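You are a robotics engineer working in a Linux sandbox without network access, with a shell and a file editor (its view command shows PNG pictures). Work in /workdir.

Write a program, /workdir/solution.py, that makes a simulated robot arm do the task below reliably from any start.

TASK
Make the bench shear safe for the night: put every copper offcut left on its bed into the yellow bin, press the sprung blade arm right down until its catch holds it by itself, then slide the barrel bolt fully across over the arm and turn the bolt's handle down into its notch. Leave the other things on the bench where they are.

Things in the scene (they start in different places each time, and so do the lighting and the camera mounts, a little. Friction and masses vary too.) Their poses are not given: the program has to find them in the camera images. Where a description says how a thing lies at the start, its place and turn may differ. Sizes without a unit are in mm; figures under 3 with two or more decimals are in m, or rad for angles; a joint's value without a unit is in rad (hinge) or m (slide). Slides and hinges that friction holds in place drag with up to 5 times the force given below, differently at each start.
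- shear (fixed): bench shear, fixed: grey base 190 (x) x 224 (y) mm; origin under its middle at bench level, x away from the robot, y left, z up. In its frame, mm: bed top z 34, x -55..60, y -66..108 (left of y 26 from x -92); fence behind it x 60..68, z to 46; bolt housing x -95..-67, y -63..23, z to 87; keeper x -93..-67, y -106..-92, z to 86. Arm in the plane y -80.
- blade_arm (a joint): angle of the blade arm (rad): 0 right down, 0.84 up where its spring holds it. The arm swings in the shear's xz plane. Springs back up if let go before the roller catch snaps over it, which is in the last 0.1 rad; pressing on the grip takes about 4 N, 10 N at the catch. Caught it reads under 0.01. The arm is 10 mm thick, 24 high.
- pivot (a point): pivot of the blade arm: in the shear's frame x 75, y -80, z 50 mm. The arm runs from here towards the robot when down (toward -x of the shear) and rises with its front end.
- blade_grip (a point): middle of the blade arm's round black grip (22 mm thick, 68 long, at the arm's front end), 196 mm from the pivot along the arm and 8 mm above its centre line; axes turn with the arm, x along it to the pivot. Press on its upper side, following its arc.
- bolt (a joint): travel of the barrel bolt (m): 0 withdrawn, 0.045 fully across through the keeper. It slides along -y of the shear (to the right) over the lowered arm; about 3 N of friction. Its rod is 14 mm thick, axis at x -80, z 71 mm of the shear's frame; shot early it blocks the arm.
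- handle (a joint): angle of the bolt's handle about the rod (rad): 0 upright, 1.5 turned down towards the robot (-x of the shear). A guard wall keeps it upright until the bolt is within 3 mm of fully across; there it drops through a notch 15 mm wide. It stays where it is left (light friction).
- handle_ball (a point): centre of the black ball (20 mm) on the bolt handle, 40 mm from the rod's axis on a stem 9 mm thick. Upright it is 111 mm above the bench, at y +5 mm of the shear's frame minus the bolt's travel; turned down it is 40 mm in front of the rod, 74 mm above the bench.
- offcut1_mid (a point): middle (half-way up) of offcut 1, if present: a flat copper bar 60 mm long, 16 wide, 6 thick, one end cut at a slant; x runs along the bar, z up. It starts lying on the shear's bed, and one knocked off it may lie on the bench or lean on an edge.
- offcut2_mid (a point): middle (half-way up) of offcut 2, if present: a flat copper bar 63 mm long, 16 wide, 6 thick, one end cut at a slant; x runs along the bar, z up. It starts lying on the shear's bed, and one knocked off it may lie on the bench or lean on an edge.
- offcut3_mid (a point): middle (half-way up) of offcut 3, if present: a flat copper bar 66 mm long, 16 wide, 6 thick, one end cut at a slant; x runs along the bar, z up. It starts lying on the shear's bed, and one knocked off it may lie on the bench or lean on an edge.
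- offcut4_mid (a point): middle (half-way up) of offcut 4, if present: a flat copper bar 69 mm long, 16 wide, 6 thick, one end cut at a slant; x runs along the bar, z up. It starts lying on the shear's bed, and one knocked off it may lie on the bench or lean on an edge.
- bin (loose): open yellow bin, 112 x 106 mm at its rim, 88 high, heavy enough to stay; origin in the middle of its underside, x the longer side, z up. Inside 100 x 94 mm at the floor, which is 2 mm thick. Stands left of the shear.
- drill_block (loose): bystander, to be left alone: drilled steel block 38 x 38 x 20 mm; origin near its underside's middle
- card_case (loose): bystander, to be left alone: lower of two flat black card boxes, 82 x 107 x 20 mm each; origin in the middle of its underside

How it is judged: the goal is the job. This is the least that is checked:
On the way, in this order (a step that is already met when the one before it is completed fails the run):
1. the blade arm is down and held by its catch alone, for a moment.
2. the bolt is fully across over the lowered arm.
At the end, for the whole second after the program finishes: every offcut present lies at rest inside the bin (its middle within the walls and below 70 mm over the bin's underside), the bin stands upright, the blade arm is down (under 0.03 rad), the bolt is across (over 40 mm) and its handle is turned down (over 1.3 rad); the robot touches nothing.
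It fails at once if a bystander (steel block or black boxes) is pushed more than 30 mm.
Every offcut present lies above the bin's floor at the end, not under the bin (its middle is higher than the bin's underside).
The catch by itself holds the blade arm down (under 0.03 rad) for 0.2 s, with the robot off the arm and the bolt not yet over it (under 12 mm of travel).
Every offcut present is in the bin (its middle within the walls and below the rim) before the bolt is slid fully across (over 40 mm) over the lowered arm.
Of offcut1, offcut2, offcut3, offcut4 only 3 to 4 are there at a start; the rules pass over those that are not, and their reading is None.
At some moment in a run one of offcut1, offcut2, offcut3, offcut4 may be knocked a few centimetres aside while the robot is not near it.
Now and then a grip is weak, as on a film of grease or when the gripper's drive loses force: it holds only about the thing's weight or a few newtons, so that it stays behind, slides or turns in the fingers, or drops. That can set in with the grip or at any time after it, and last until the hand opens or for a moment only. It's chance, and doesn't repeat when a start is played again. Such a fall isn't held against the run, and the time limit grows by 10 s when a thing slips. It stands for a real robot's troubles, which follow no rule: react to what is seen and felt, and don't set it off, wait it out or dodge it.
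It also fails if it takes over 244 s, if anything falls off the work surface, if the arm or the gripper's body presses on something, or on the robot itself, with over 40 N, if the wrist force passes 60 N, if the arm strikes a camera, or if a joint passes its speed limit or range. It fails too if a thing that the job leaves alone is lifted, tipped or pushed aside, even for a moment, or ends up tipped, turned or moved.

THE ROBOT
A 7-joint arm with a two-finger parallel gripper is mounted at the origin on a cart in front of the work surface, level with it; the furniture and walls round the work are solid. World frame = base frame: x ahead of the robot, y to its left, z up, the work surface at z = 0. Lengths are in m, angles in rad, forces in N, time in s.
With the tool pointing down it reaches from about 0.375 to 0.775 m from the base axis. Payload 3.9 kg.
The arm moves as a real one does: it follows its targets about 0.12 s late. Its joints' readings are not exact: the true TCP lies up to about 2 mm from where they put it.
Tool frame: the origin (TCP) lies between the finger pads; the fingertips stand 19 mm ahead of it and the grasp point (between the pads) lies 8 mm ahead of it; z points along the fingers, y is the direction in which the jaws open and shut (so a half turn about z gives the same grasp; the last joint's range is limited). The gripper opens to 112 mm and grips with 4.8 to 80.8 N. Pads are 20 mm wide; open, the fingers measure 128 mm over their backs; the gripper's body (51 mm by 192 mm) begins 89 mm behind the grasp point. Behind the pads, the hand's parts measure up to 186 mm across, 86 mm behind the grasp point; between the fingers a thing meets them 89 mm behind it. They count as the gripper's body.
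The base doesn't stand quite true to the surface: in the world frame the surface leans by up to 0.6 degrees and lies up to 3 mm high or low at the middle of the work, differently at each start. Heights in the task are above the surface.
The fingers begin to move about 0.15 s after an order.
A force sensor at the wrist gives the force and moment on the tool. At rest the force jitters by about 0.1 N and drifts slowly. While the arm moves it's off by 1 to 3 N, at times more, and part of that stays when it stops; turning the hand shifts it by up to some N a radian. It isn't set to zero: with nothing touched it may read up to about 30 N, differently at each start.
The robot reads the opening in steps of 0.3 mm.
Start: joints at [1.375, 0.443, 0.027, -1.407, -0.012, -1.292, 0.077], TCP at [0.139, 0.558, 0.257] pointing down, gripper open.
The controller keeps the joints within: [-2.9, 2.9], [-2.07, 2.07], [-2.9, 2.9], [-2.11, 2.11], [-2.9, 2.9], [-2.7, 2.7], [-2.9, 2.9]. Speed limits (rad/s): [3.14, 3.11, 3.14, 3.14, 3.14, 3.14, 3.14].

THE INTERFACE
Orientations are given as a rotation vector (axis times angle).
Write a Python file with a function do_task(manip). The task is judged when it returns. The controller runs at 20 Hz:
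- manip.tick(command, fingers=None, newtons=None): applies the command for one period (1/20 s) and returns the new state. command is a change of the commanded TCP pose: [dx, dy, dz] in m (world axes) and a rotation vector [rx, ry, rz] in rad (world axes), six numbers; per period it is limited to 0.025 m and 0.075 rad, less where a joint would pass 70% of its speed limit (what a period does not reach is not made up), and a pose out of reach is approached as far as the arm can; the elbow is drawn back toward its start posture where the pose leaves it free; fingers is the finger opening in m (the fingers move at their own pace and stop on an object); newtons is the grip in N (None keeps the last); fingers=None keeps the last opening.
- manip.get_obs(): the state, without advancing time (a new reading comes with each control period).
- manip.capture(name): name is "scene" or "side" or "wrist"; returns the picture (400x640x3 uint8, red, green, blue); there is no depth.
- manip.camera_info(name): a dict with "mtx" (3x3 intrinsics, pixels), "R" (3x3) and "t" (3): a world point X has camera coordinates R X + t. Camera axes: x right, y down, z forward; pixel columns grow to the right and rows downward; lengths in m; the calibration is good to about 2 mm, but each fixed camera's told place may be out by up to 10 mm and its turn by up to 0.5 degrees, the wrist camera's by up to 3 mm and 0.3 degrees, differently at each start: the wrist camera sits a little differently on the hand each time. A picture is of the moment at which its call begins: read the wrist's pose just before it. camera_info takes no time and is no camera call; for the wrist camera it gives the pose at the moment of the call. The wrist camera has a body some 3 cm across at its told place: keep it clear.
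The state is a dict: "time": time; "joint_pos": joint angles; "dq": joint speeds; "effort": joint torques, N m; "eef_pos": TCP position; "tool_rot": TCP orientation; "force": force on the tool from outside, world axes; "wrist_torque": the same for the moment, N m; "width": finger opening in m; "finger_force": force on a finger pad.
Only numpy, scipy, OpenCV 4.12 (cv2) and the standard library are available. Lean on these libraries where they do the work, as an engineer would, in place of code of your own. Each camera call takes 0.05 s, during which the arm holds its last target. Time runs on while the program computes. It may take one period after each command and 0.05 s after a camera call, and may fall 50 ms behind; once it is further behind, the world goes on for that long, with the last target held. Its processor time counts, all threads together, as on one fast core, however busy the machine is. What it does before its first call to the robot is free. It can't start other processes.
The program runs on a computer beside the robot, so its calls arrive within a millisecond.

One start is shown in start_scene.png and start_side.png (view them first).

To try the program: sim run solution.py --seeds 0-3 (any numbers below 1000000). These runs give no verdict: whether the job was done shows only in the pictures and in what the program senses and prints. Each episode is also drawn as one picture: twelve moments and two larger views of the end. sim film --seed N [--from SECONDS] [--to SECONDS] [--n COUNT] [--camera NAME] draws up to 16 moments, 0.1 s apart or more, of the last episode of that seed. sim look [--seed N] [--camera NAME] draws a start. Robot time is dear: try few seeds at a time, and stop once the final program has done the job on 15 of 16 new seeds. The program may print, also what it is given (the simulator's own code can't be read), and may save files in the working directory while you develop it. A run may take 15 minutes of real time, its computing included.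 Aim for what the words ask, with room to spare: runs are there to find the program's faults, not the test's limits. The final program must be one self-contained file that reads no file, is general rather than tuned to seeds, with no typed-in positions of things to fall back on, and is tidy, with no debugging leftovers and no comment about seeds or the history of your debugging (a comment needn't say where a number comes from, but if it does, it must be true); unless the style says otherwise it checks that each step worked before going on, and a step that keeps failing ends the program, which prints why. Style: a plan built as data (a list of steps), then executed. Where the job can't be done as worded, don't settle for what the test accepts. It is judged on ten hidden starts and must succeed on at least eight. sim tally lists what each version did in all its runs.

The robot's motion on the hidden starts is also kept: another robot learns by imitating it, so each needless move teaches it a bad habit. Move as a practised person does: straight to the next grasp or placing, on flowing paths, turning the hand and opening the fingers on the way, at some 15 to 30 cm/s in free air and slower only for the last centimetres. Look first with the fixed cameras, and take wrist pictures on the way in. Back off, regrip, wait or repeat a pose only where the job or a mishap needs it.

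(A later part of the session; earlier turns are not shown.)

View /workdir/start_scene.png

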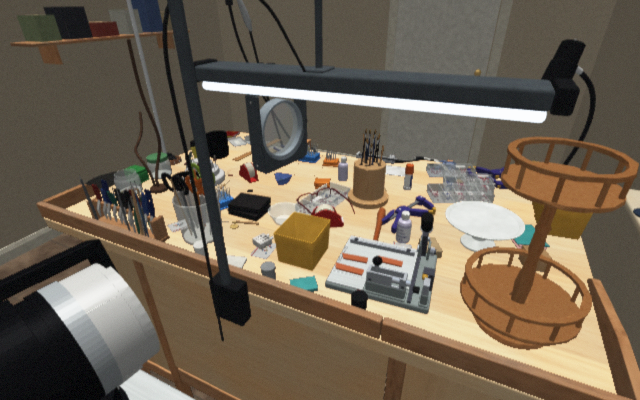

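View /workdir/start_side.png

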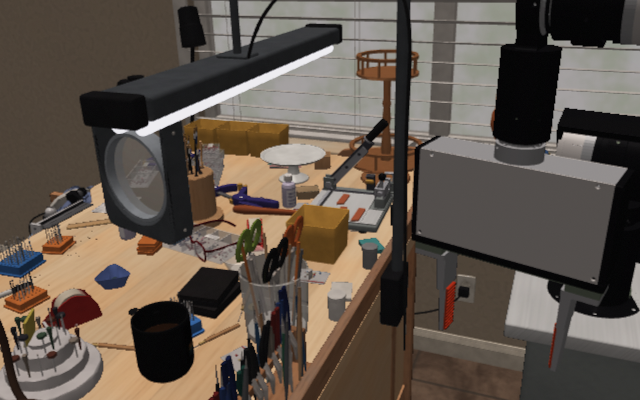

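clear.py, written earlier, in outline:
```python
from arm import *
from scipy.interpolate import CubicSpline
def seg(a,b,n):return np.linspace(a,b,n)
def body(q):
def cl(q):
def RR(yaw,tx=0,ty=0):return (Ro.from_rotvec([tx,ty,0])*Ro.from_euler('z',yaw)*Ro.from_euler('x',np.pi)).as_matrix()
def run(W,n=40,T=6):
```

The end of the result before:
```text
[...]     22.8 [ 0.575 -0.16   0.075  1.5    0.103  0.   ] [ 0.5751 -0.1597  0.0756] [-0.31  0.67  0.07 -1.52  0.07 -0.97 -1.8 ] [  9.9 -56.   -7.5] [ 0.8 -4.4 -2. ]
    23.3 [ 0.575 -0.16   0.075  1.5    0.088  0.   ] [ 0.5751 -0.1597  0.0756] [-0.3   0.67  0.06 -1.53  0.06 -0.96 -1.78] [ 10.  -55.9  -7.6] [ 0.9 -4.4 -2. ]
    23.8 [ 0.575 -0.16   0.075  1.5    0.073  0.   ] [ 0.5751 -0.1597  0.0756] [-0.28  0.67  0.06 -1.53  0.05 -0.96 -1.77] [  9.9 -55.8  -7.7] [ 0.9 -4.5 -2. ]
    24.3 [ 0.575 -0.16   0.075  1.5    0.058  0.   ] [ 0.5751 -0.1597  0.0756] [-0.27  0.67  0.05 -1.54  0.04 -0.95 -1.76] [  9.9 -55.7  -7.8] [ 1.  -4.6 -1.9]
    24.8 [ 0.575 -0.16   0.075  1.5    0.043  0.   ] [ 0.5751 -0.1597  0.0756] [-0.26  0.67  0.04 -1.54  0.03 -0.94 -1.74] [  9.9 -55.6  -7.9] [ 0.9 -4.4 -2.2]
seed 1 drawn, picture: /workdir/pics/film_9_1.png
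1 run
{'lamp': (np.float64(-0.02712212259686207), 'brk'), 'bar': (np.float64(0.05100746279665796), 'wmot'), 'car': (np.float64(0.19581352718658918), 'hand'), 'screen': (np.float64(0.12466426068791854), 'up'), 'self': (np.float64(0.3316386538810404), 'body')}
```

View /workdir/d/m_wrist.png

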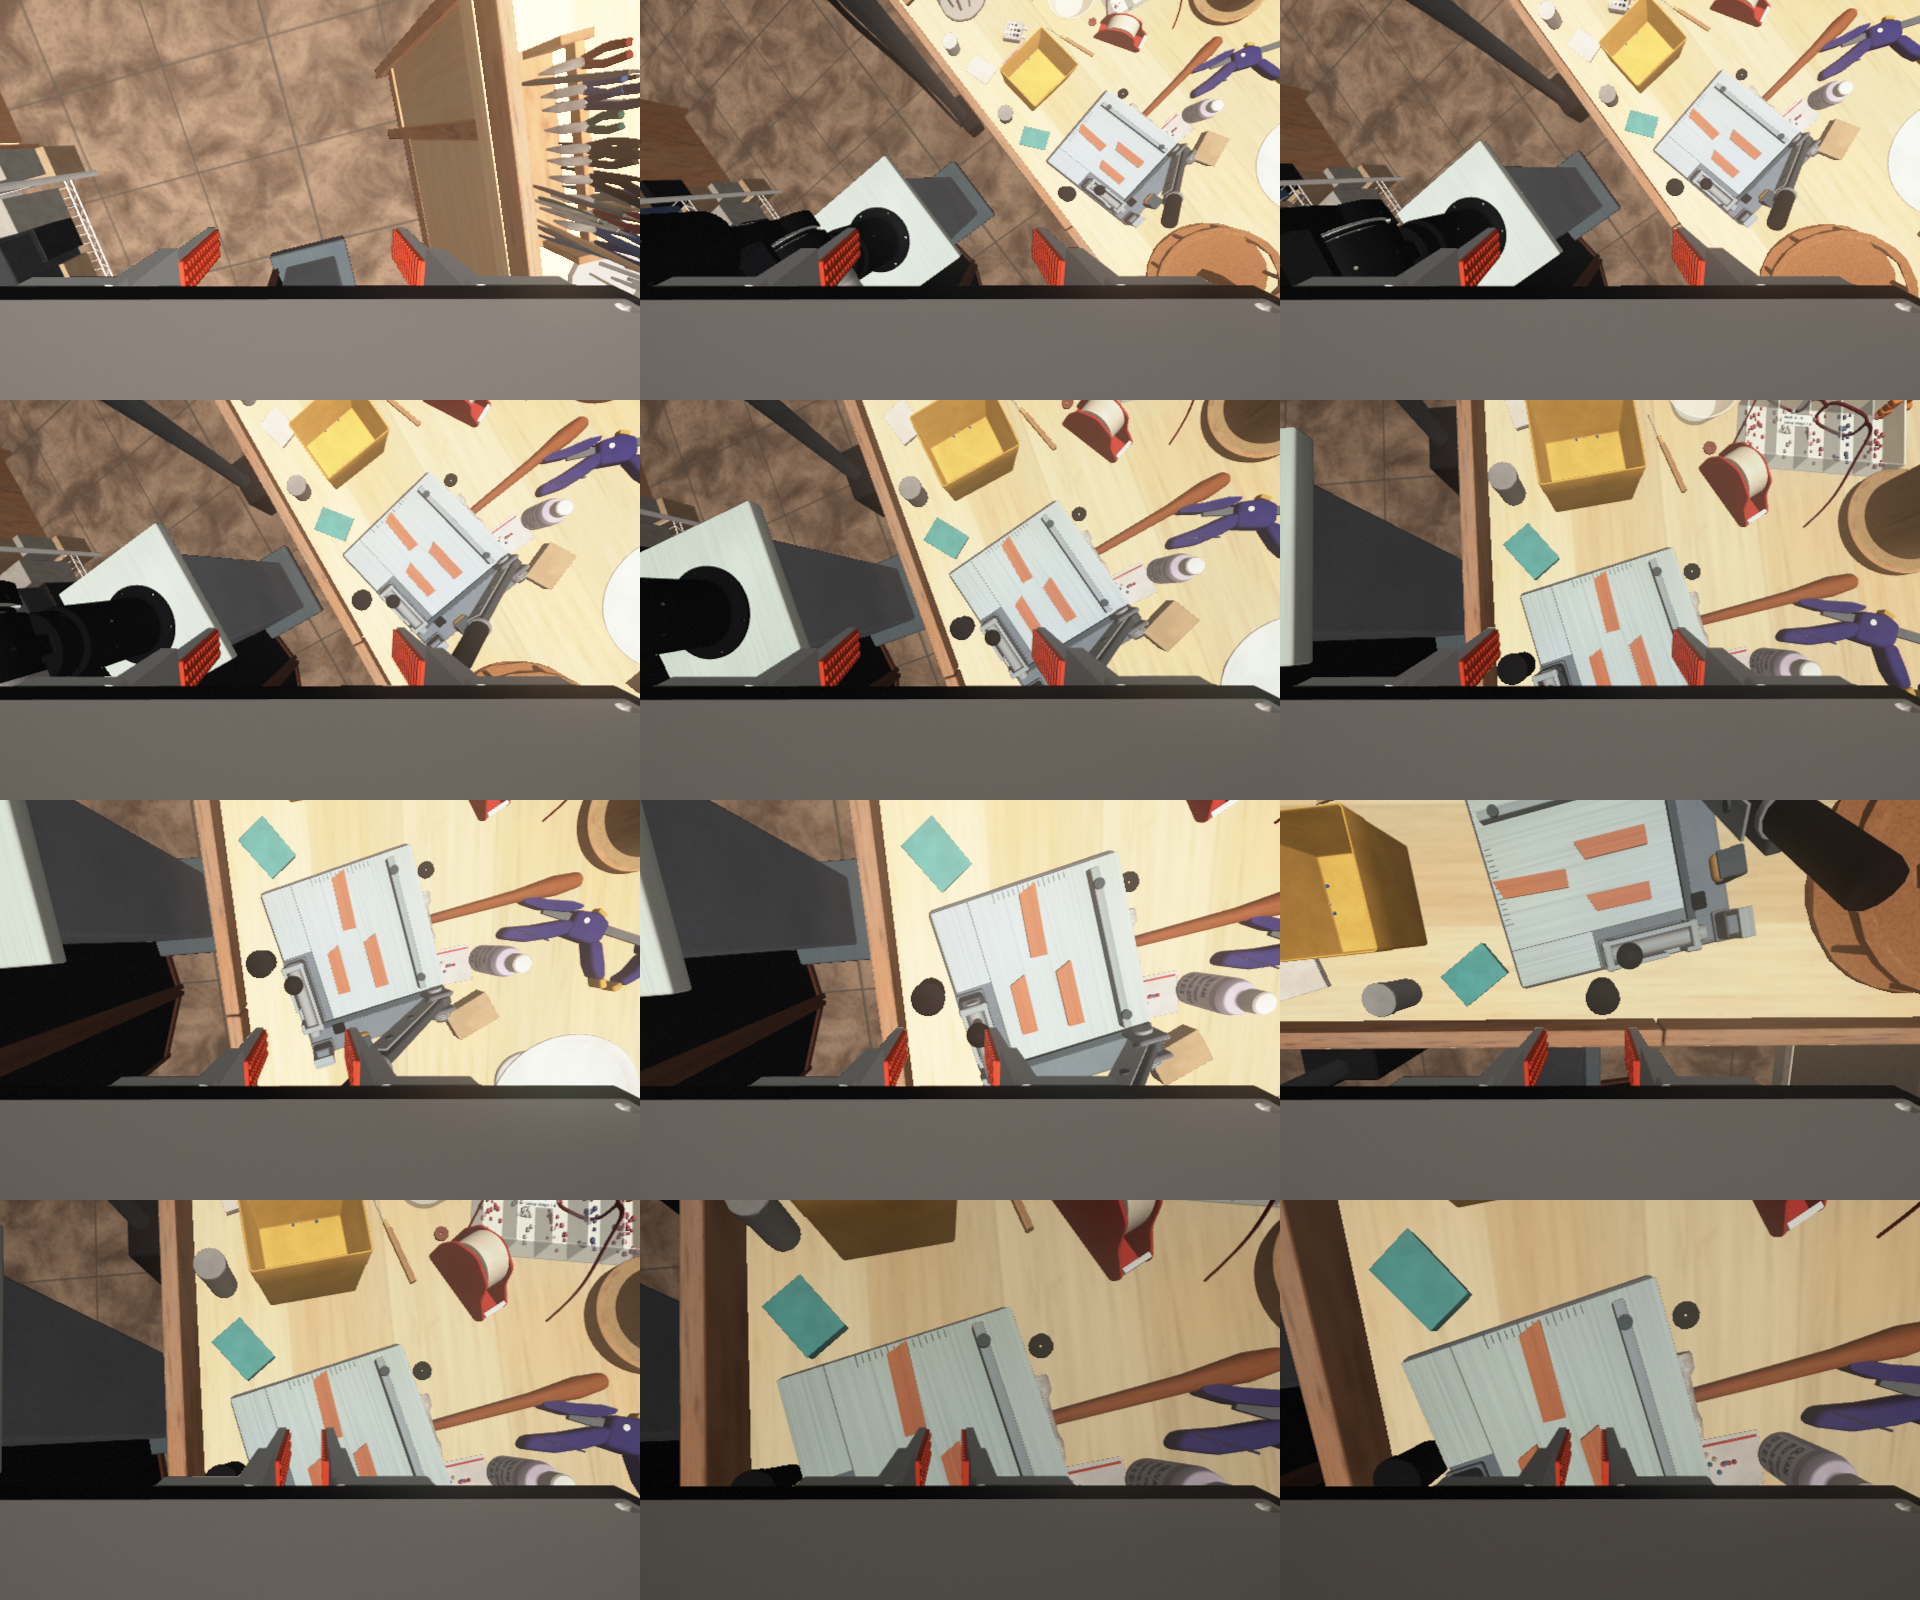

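```bash
cd /workdir; python3 -c "
from clear import *
import pickle,cv2
L,P=pickle.load(open('d/s7.pkl','rb'))
q=L[-1][1]['joint_pos'];p,R,J,ps,ax=fk(q);print(q,ps[2],ax[3])
for X in ([.37,.088,.624],[.37,.088,.58],[.368,.092,.5]):
  d=X-ps[2];l=-d@ax[3];print('lat',l,'rad',np.linalg.norm(d+l*ax[3]),'along fore',d@ax[4],'perp',d@np.cross(ax[3],ax[4]))
W=[p for p in P if p[0]=='wrist']
z=lambda im:cv2.resize(im[...,::-1],None,fx=4,fy=4,interpolation=cv2.INTER_CUBIC)
cv2.imwrite('d/a.png',np.vstack([z(W[8][2][:220,170:530]),z(W[6][2][30:290,170:530])]))
"
```

View /workdir/d/a.png

```text
[-0.251  0.667  0.034 -1.546  0.023 -0.938 -1.737] [0.298 0.003 0.643] [-0.222 -0.975 -0.021]
lat 0.09896671373112209 rad 0.05529533444583005 along fore 0.05343606114801786 perp 0.014218346614902021
lat 0.09804154829218066 rad 0.0824878602306981 along fore 0.07976373658322657 perp -0.0210236393548032
lat 0.09981392877182019 rad 0.15254394643715385 along fore 0.125401132791936 perp -0.08685742046089388
```

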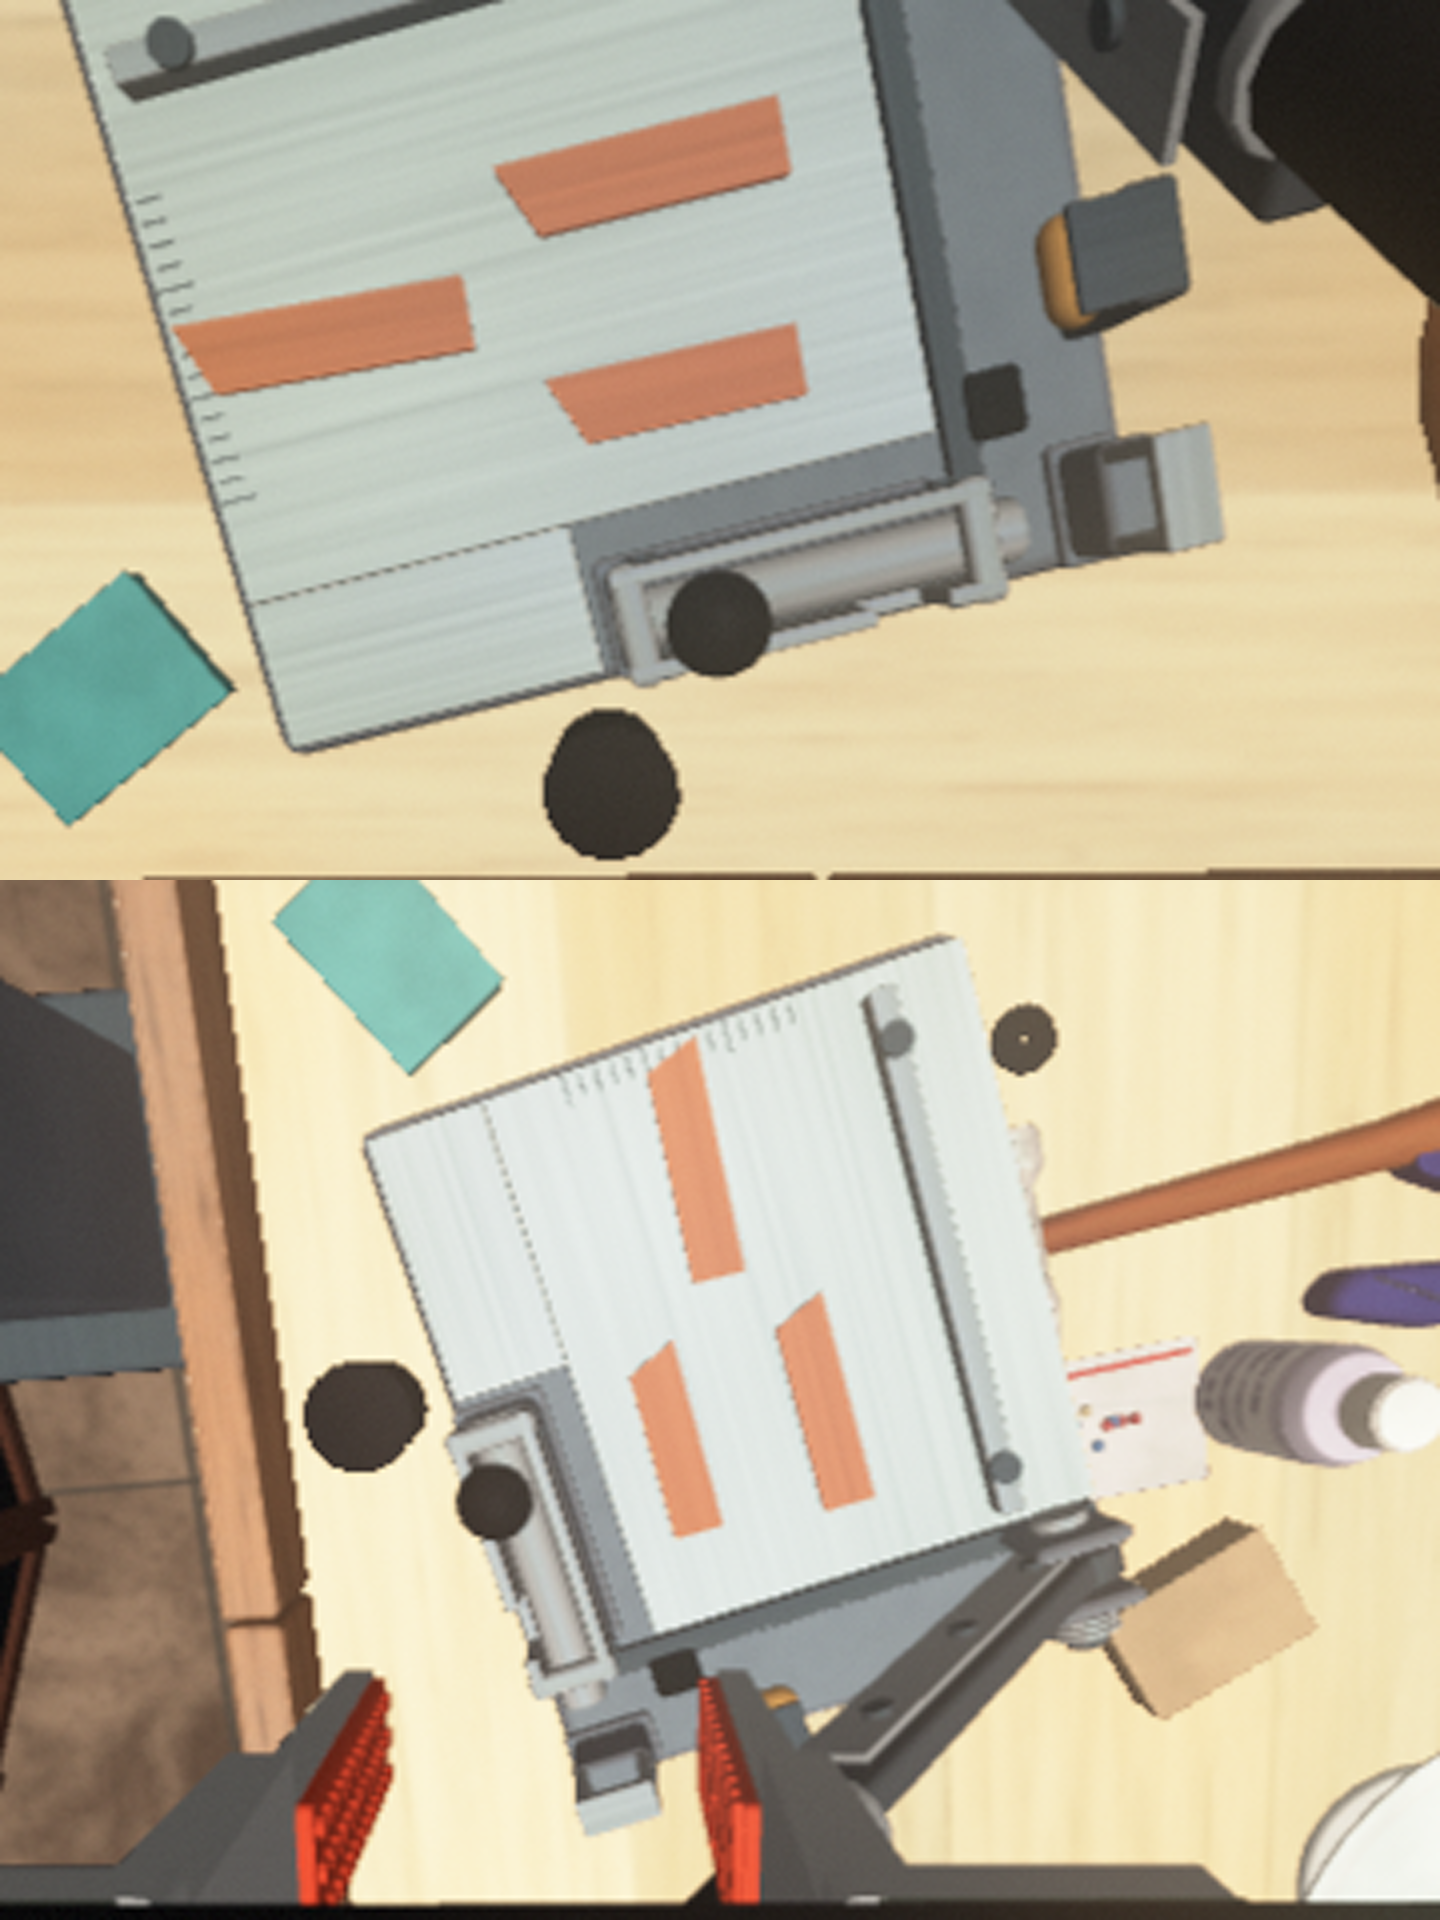

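```bash
cd /workdir; cat > t4.py <<'E'
import pickle,cv2,numpy as np
from scipy.spatial.transform import Rotation as Ro
np.set_printoptions(precision=4,suppress=True,linewidth=170)
ims=[];hs=[]
for f in('s6','s7'):
    L,P=pickle.load(open('d/%s.pkl'%f,'rb'));W=[p for p in P if p[0]=='wrist']
    for i in (0,2,5):
        _,c,im,o=W[i];R=Ro.from_rotvec(o['tool_rot']).as_matrix()
        print(f,R.T@(-c['R'].T@c['t']-o['eef_pos']),Ro.from_matrix(R.T@c['R'].T).as_rotvec(),c['mtx'][0],c['mtx'][1])
    _,c,im,o=W[0];R=Ro.from_rotvec(o['tool_rot']).as_matrix()
    z=cv2.resize(im[215:305,170:450,::-1],None,fx=6,fy=6,interpolation=cv2.INTER_NEAREST)
    for s in(-1,1):
        X=np.array([[.01,s*.056,-.03],[.01,s*.056,.019],[-.01,s*.056,.019],[-.01,s*.056,-.03]])@R.T+o['eef_pos']
        u=(X@c['R'].T+c['t'])@c['mtx'].T;u=(u[:,:2]/u[:,2:]-[170,215]+.5)*6
        cv2.polylines(z,[u.astype(np.int32)],0,(0,255,0))
    ims.append(z)
    for im in(W[2][2],W[6][2],[p for p in P if p[0]=='scene'][0][2]):
        l=np.log(cv2.GaussianBlur(im,(3,3),0)+4.)
        pass
    for i,pts in ((2,dict(cu=(448,127) if f=='s6' else (442,163),file=(545,45),wood=(480,20),binf=(400,75) if f=='s6' else (360,60),binw=(390,25) if f=='s6' else (350,10),car=(570,275),rail=(300,75),pad=(405,255),bed=(410,135))),(6,dict(cu=(309,220) if f=='s6' else (344,100),file=(590,135) if f=='s6' else (560,85),wood=(480,120),binf=(320,60),binw=(330,115),pad=(342,260),bed=(390,230) if f=='s6' else (370,100)))):
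        im=cv2.GaussianBlur(W[i][2],(3,3),0);h=cv2.cvtColor(im.astype('f4')/255,cv2.COLOR_RGB2HSV)
        print({k:tuple(float('%.2f'%x) for x in h[v,u]) for k,(u,v) in pts.items()})
cv2.imwrite('d/a.png',np.vstack(ims))
E
python3 t4.py
```

View /workdir/d/a.png

```text
s6 [ 0.0663  0.0057 -0.1718] [-0.1716 -0.1715  1.5651] [305.9137   0.     318.0791] [  0.     305.9137 203.733 ]
s6 [ 0.0663  0.0057 -0.1718] [-0.1716 -0.1715  1.5651] [305.9137   0.     318.0791] [  0.     305.9137 203.733 ]
s6 [ 0.0663  0.0057 -0.1718] [-0.1715 -0.1715  1.5651] [305.9137   0.     318.0791] [  0.     305.9137 203.733 ]
{'cu': (120.0, 0.0, 0.95), 'file': (316.88, 0.32, 0.39), 'wood': (1.26, 0.65, 0.57), 'binf': (45.67, 0.55, 0.96), 'binw': (37.14, 0.62, 0.53), 'car': (26.12, 0.54, 0.62), 'rail': (43.2, 0.21, 0.94), 'pad': (8.89, 0.81, 0.65), 'bed': (180.0, 0.0, 0.97)}
{'cu': (17.23, 0.58, 0.68), 'file': (18.95, 0.65, 0.46), 'wood': (35.56, 0.29, 0.74), 'binf': (38.54, 0.62, 0.78), 'binw': (37.33, 0.64, 0.27), 'pad': (8.75, 0.83, 0.45), 'bed': (0.0, 0.0, 0.76)}
s7 [ 0.0663  0.0057 -0.1718] [-0.1716 -0.1715  1.5651] [305.9137   0.     318.0791] [  0.     305.9137 203.733 ]
s7 [ 0.0663  0.0057 -0.1718] [-0.1716 -0.1715  1.5651] [305.9137   0.     318.0791] [  0.     305.9137 203.733 ]
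s7 [ 0.0663  0.0057 -0.1718] [-0.1716 -0.1715  1.5651] [305.9137   0.     318.0791] [  0.     305.9137 203.733 ]
{'cu': (19.43, 0.46, 0.9), 'file': (296.0, 0.24, 0.49), 'wood': (11.8, 0.27, 0.87), 'binf': (49.35, 0.5, 0.98), 'binw': (36.38, 0.57, 0.87), 'car': (25.79, 0.55, 0.76), 'rail': (46.67, 0.18, 0.98), 'pad': (9.71, 0.74, 0.72), 'bed': (150.0, 0.02, 0.93)}
{'cu': (20.75, 0.47, 0.89), 'file': (21.62, 0.58, 0.75), 'wood': (47.23, 0.19, 0.96), 'binf': (45.23, 0.27, 0.96), 'binw': (150.0, 0.03, 0.91), 'pad': (45.76, 0.24, 0.96), 'bed': (140.0, 0.03, 0.92)}
```

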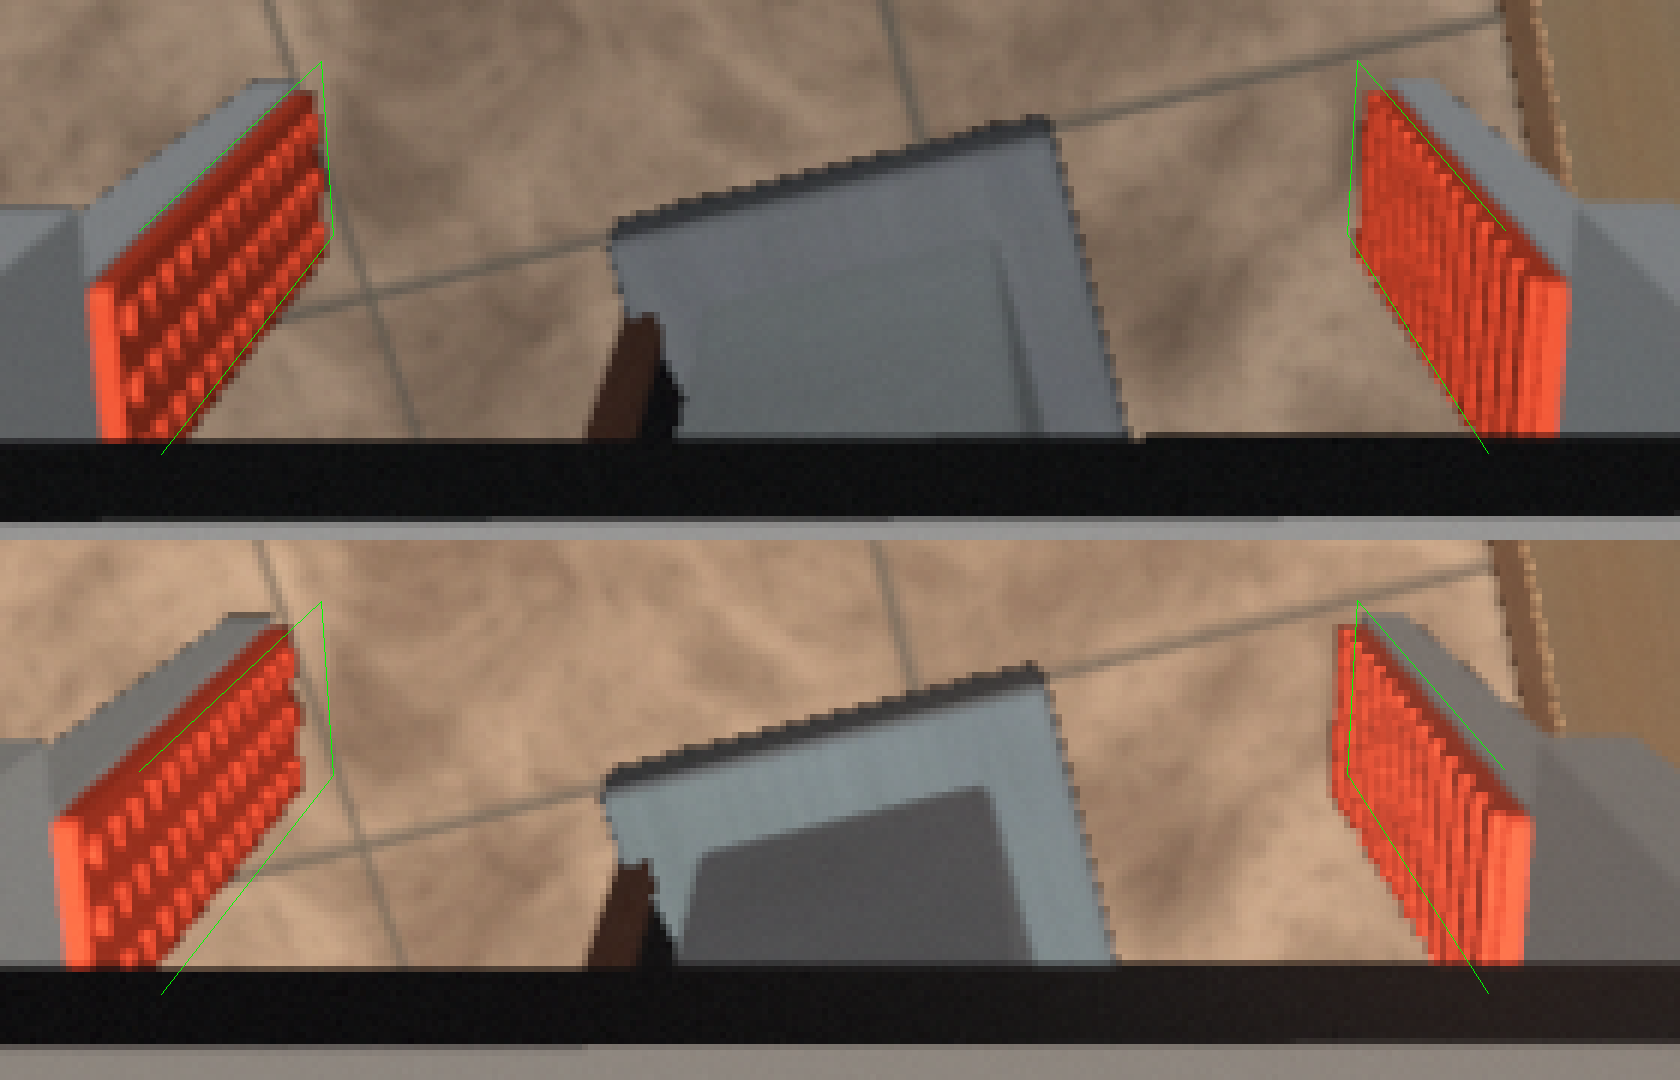

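```bash
cd /workdir; mkdir -p st; cat > grab.py <<'E'
import pickle,zlib
def do_task(m):
    D={'obs':m.get_obs()}
    for n in ['scene','wrist']: D[n]=(m.camera_info(n),m.capture(n))
    k=zlib.crc32(D['scene'][0]['t'].tobytes()); print(k)
    pickle.dump(D,open('st/%d.pkl'%k,'wb'))
E
sim run grab.py --seeds 0-23 | grep -A0 -E '^    [0-9]+' | tr -d ' ' > st/order.txt; wc -l st/order.txt
python3 - <<'E'
import pickle,cv2,numpy as np
I=[]
for k in open('st/order.txt').read().split():
    c,im=pickle.load(open('st/%s.pkl'%k,'rb'))['scene']
    M=np.array([[0,-.0015,.80],[-.0015,0,.15],[0,0,.034],[0,0,1]])
    H=c['mtx']@np.c_[c['R'],c['t']]@M
    I.append(cv2.warpPerspective(im,H,(380,280),flags=cv2.WARP_INVERSE_MAP|1)[...,::-1])
I.append(I[0]*0)
cv2.imwrite('d/a.png',np.vstack([np.hstack(I[i:i+5]) for i in range(0,25,5)]))
E
```

View /workdir/d/a.png

```text
47 st/order.txt
Traceback (most recent call last):
  File "<stdin>", line 4, in <module>
FileNotFoundError: [Errno 2] No such file or directory: 'st/--.pkl'
```

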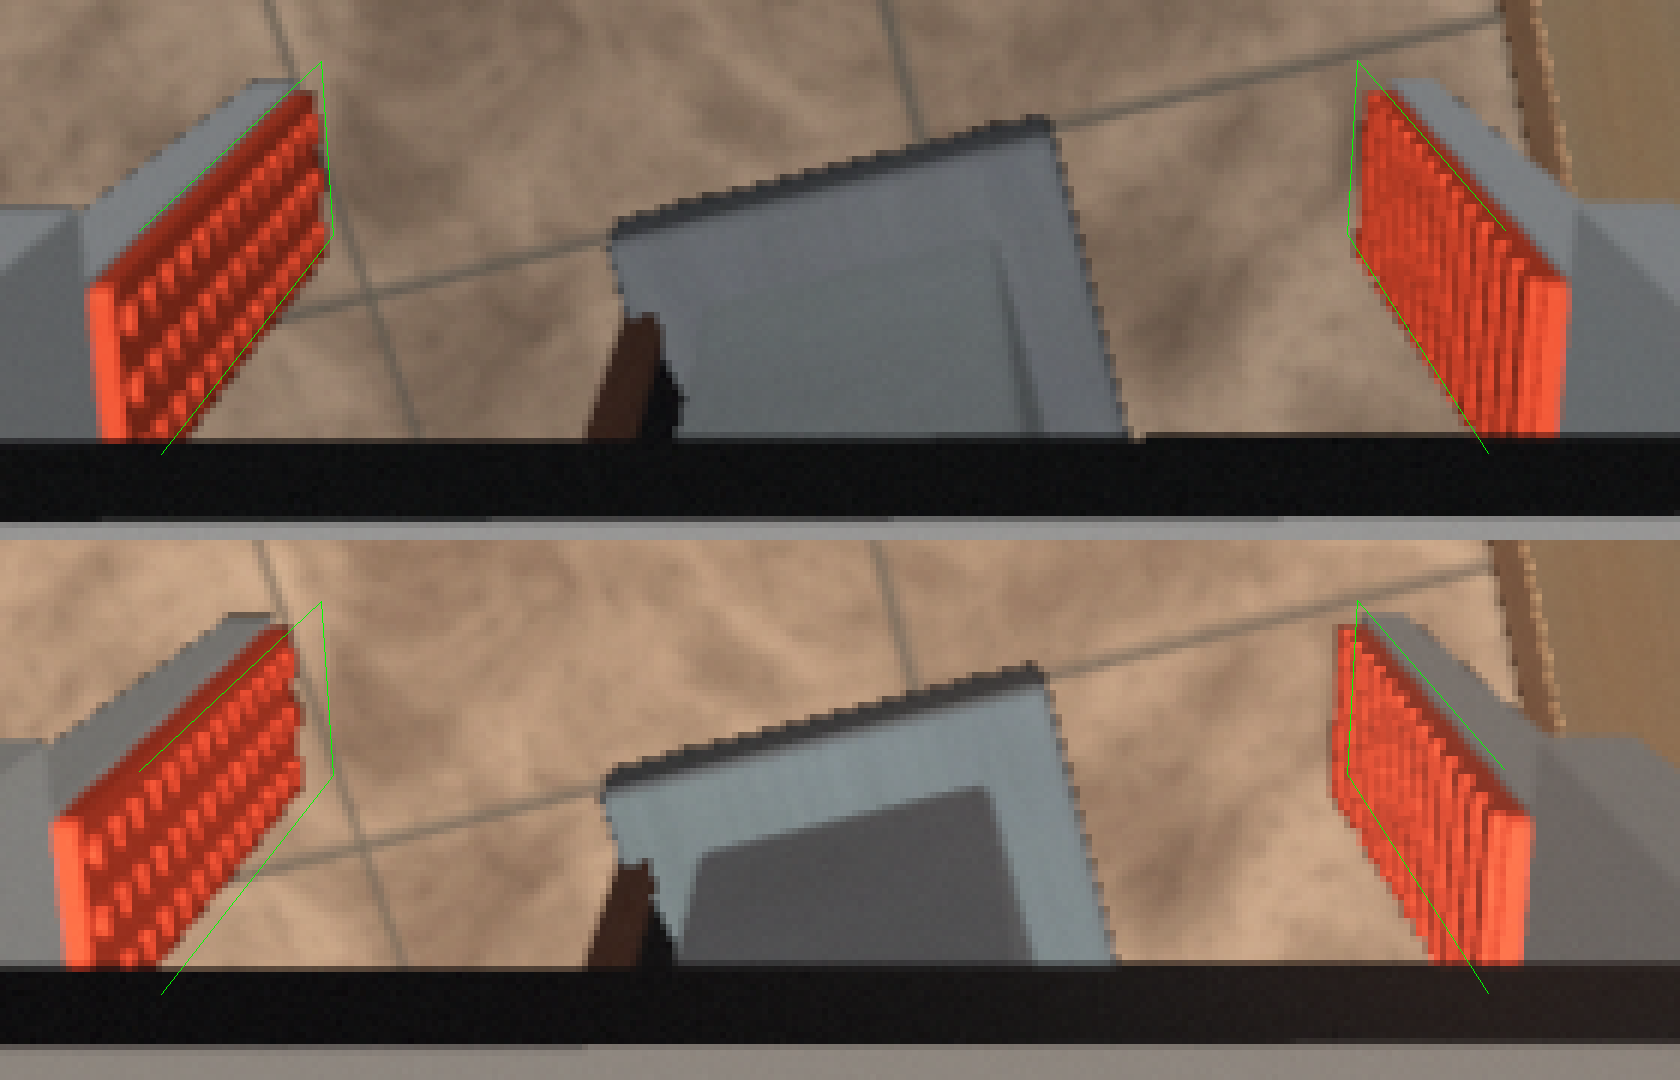

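```bash
cd /workdir; sed -i '/--/d' st/order.txt
python3 - <<'E'
import pickle,cv2,numpy as np
I=[]
for k in open('st/order.txt').read().split():
    c,im=pickle.load(open('st/%s.pkl'%k,'rb'))['scene']
    M=np.array([[0,-.0015,.80],[-.0015,0,.15],[0,0,.034],[0,0,1]])
    H=c['mtx']@np.c_[c['R'],c['t']]@M
    I.append(cv2.warpPerspective(im,H,(380,280),flags=cv2.WARP_INVERSE_MAP|1)[...,::-1])
I.append(I[0]*0)
cv2.imwrite('d/a.png',np.vstack([np.hstack(I[i:i+5]) for i in range(0,25,5)]))
E
```

View /workdir/d/a.png

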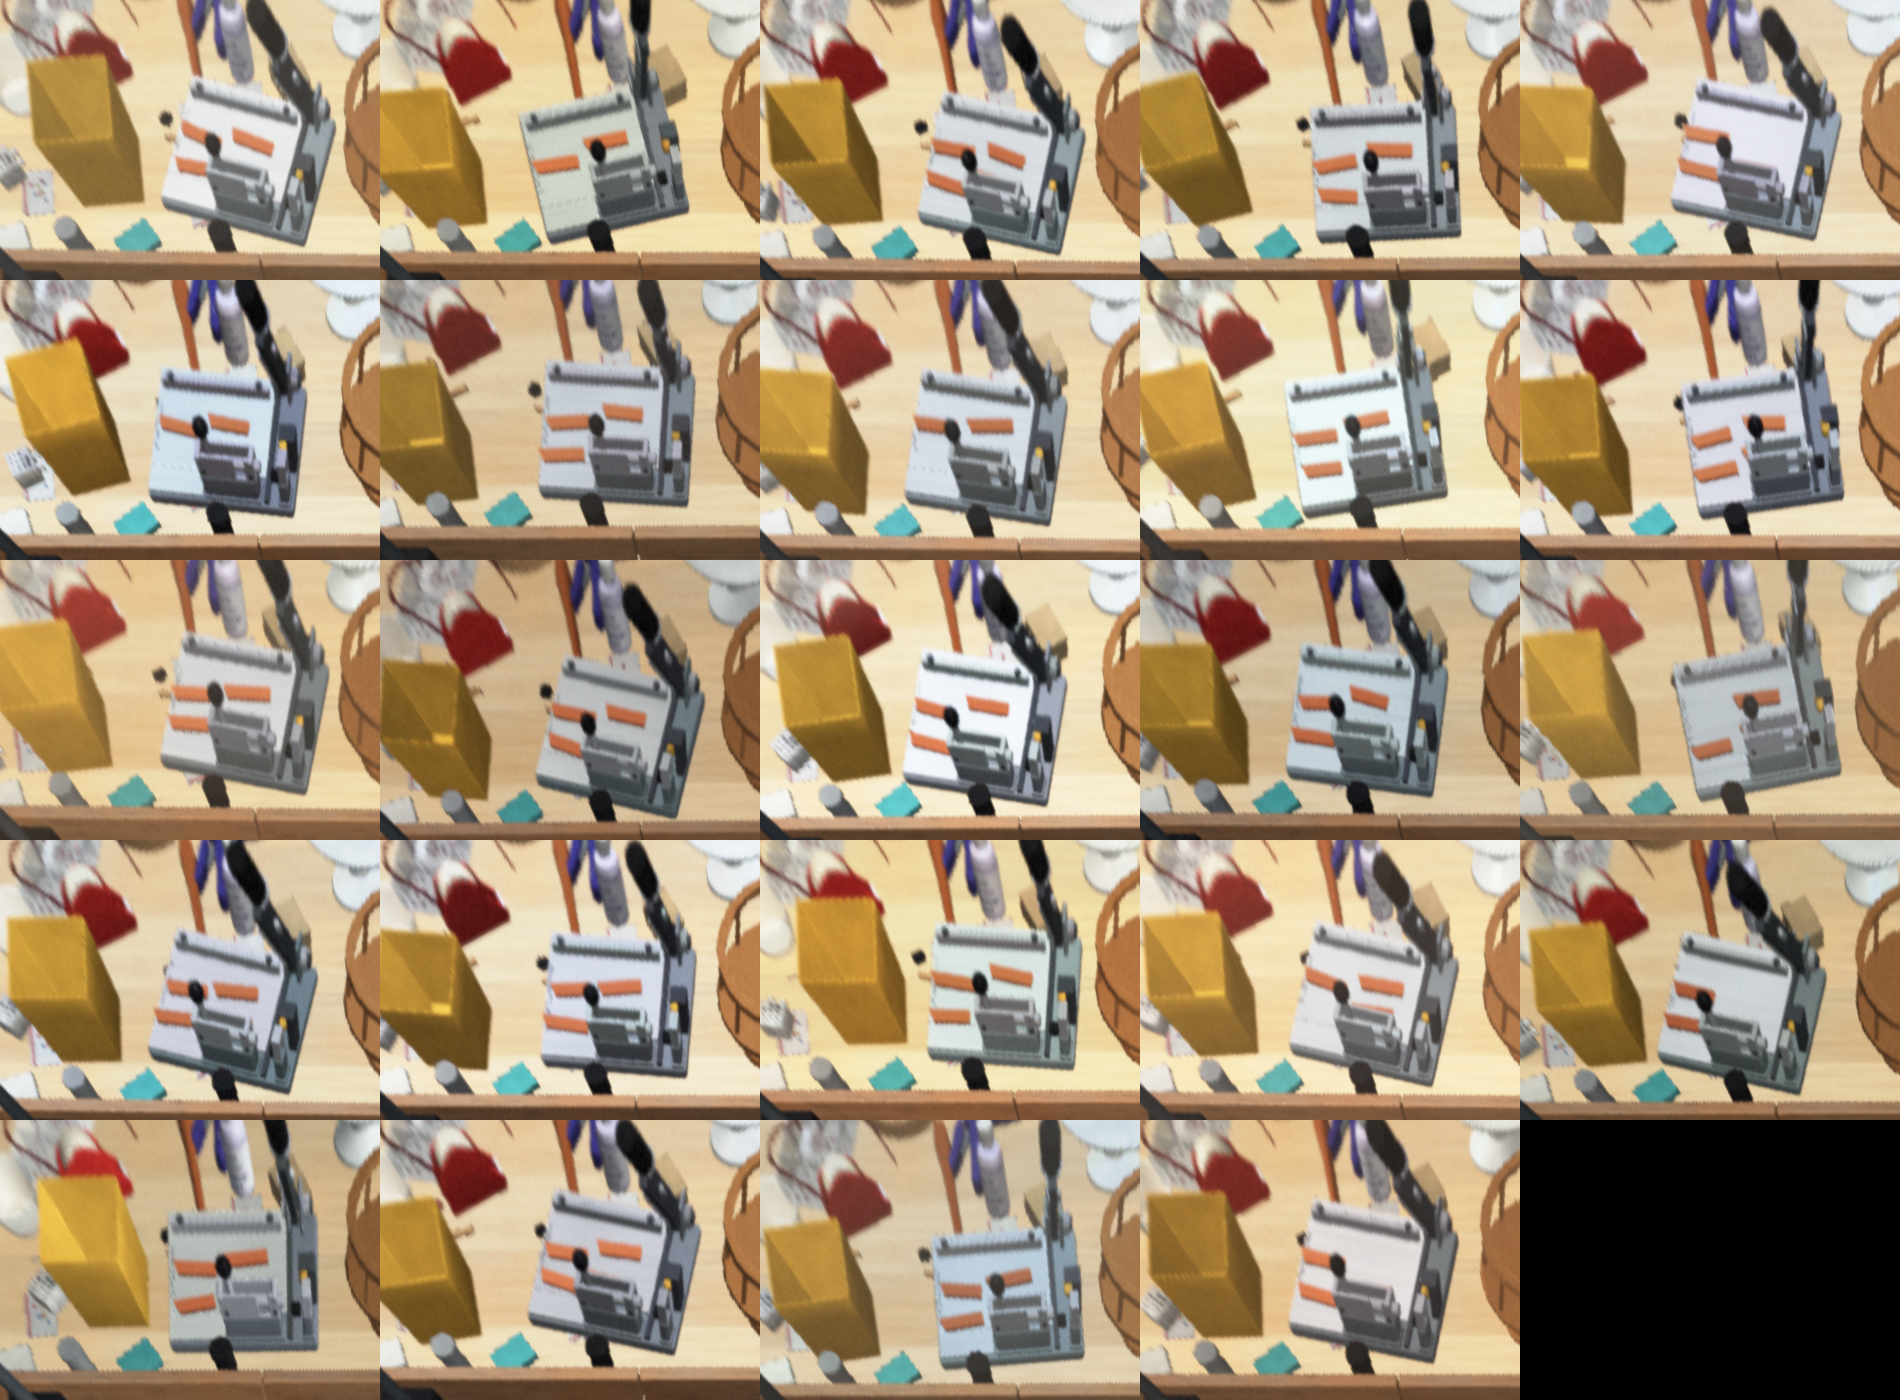

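```bash
cd /workdir; cat > t5.py <<'E'
import pickle,cv2,numpy as np,itertools
from scipy.spatial.transform import Rotation as Ro
from scipy.optimize import least_squares
np.set_printoptions(precision=2,suppress=True,linewidth=170)
S=[]
a=np.radians(np.arange(-190,41,10));DIR=np.c_[np.cos(a),np.sin(a)]
for k in open('st/order.txt').read().split():
    D=pickle.load(open('st/%s.pkl'%k,'rb'));c,im=D['wrist'];o=D['obs'];R=Ro.from_rotvec(o['tool_rot']).as_matrix()
    im=cv2.resize(im,None,fx=1,fy=1);h=cv2.cvtColor(im.astype('f4')/255,cv2.COLOR_RGB2HSV)
    m=((h[...,0]<17)|(h[...,0]>345))&(h[...,1]>.5)
    n,lab,stt,cen=cv2.connectedComponentsWithStats(m.astype('u1'))
    sup=[]
    for s,(u,v) in((-1,(200,262)),(1,(415,262))):
        P=np.argwhere(lab==lab[v,u])[:,::-1];sup.append((P@(DIR*[-s,1]).T).max(0))
    S.append(np.array(sup))
Rc=c['R']@R;tc=c['R']@o['eef_pos']+c['t']
def model(g,off):
    out=[]
    for s in(-1,1):
        X=np.array(list(itertools.product((-g[0],g[1]),(s*(56+g[2]),s*(56+g[3])),(g[4],g[5]))))/1000-off/1000
        u=(X@Rc.T+tc)@c['mtx'].T;out.append(((u[:,:2]/u[:,2:])@(DIR*[-s,1]).T).max(0))
    return np.array(out)
def res(x):
    O=x[6:].reshape(-1,3);return np.r_[np.concatenate([(model(x[:6],o)-s).ravel() for o,s in zip(O,S)]),O.sum(0)*10]
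r=least_squares(res,np.r_[8,8,0,2,-35,19,np.zeros(72)]);print(r.x[:6],r.fun.std());print(r.x[6:].reshape(-1,3).T, np.linalg.norm(r.x[6:].reshape(-1,3),axis=1))
E
python3 t5.py
```

```text
[-34.76  43.05 -31.49 -27.39 -97.47 -79.8 ] 44.35160566506235
[[   3.99    3.77    4.18    3.24    2.97  -80.03    3.34    3.31    3.52    3.27    3.99    4.28    2.82    3.24    3.77    3.14    4.03    2.4     4.05    3.48
     3.29    2.74    3.63    3.56]
 [  -3.24   -1.95   -3.06   -2.89   -2.86   64.29   -3.26   -2.51   -2.39   -3.45   -1.94   -3.4    -2.7    -3.62   -3.13   -1.55   -2.65   -2.68   -3.04   -2.09
    -2.87   -2.94   -3.07   -3.02]
 [   7.74    7.42    7.12    8.06    6.42 -178.19    8.42    7.89    7.75    7.85    6.65    6.74    8.48    8.08    7.54    8.45    8.26    8.41    8.35    7.29
     7.96    7.85    6.95    8.51]] [  9.29   8.55   8.81   9.15   7.63 205.65   9.63   8.92   8.85   9.17   8.     8.67   9.34   9.43   9.     9.15   9.56   9.14   9.76   8.34   9.08   8.82   8.42   9.71]
```

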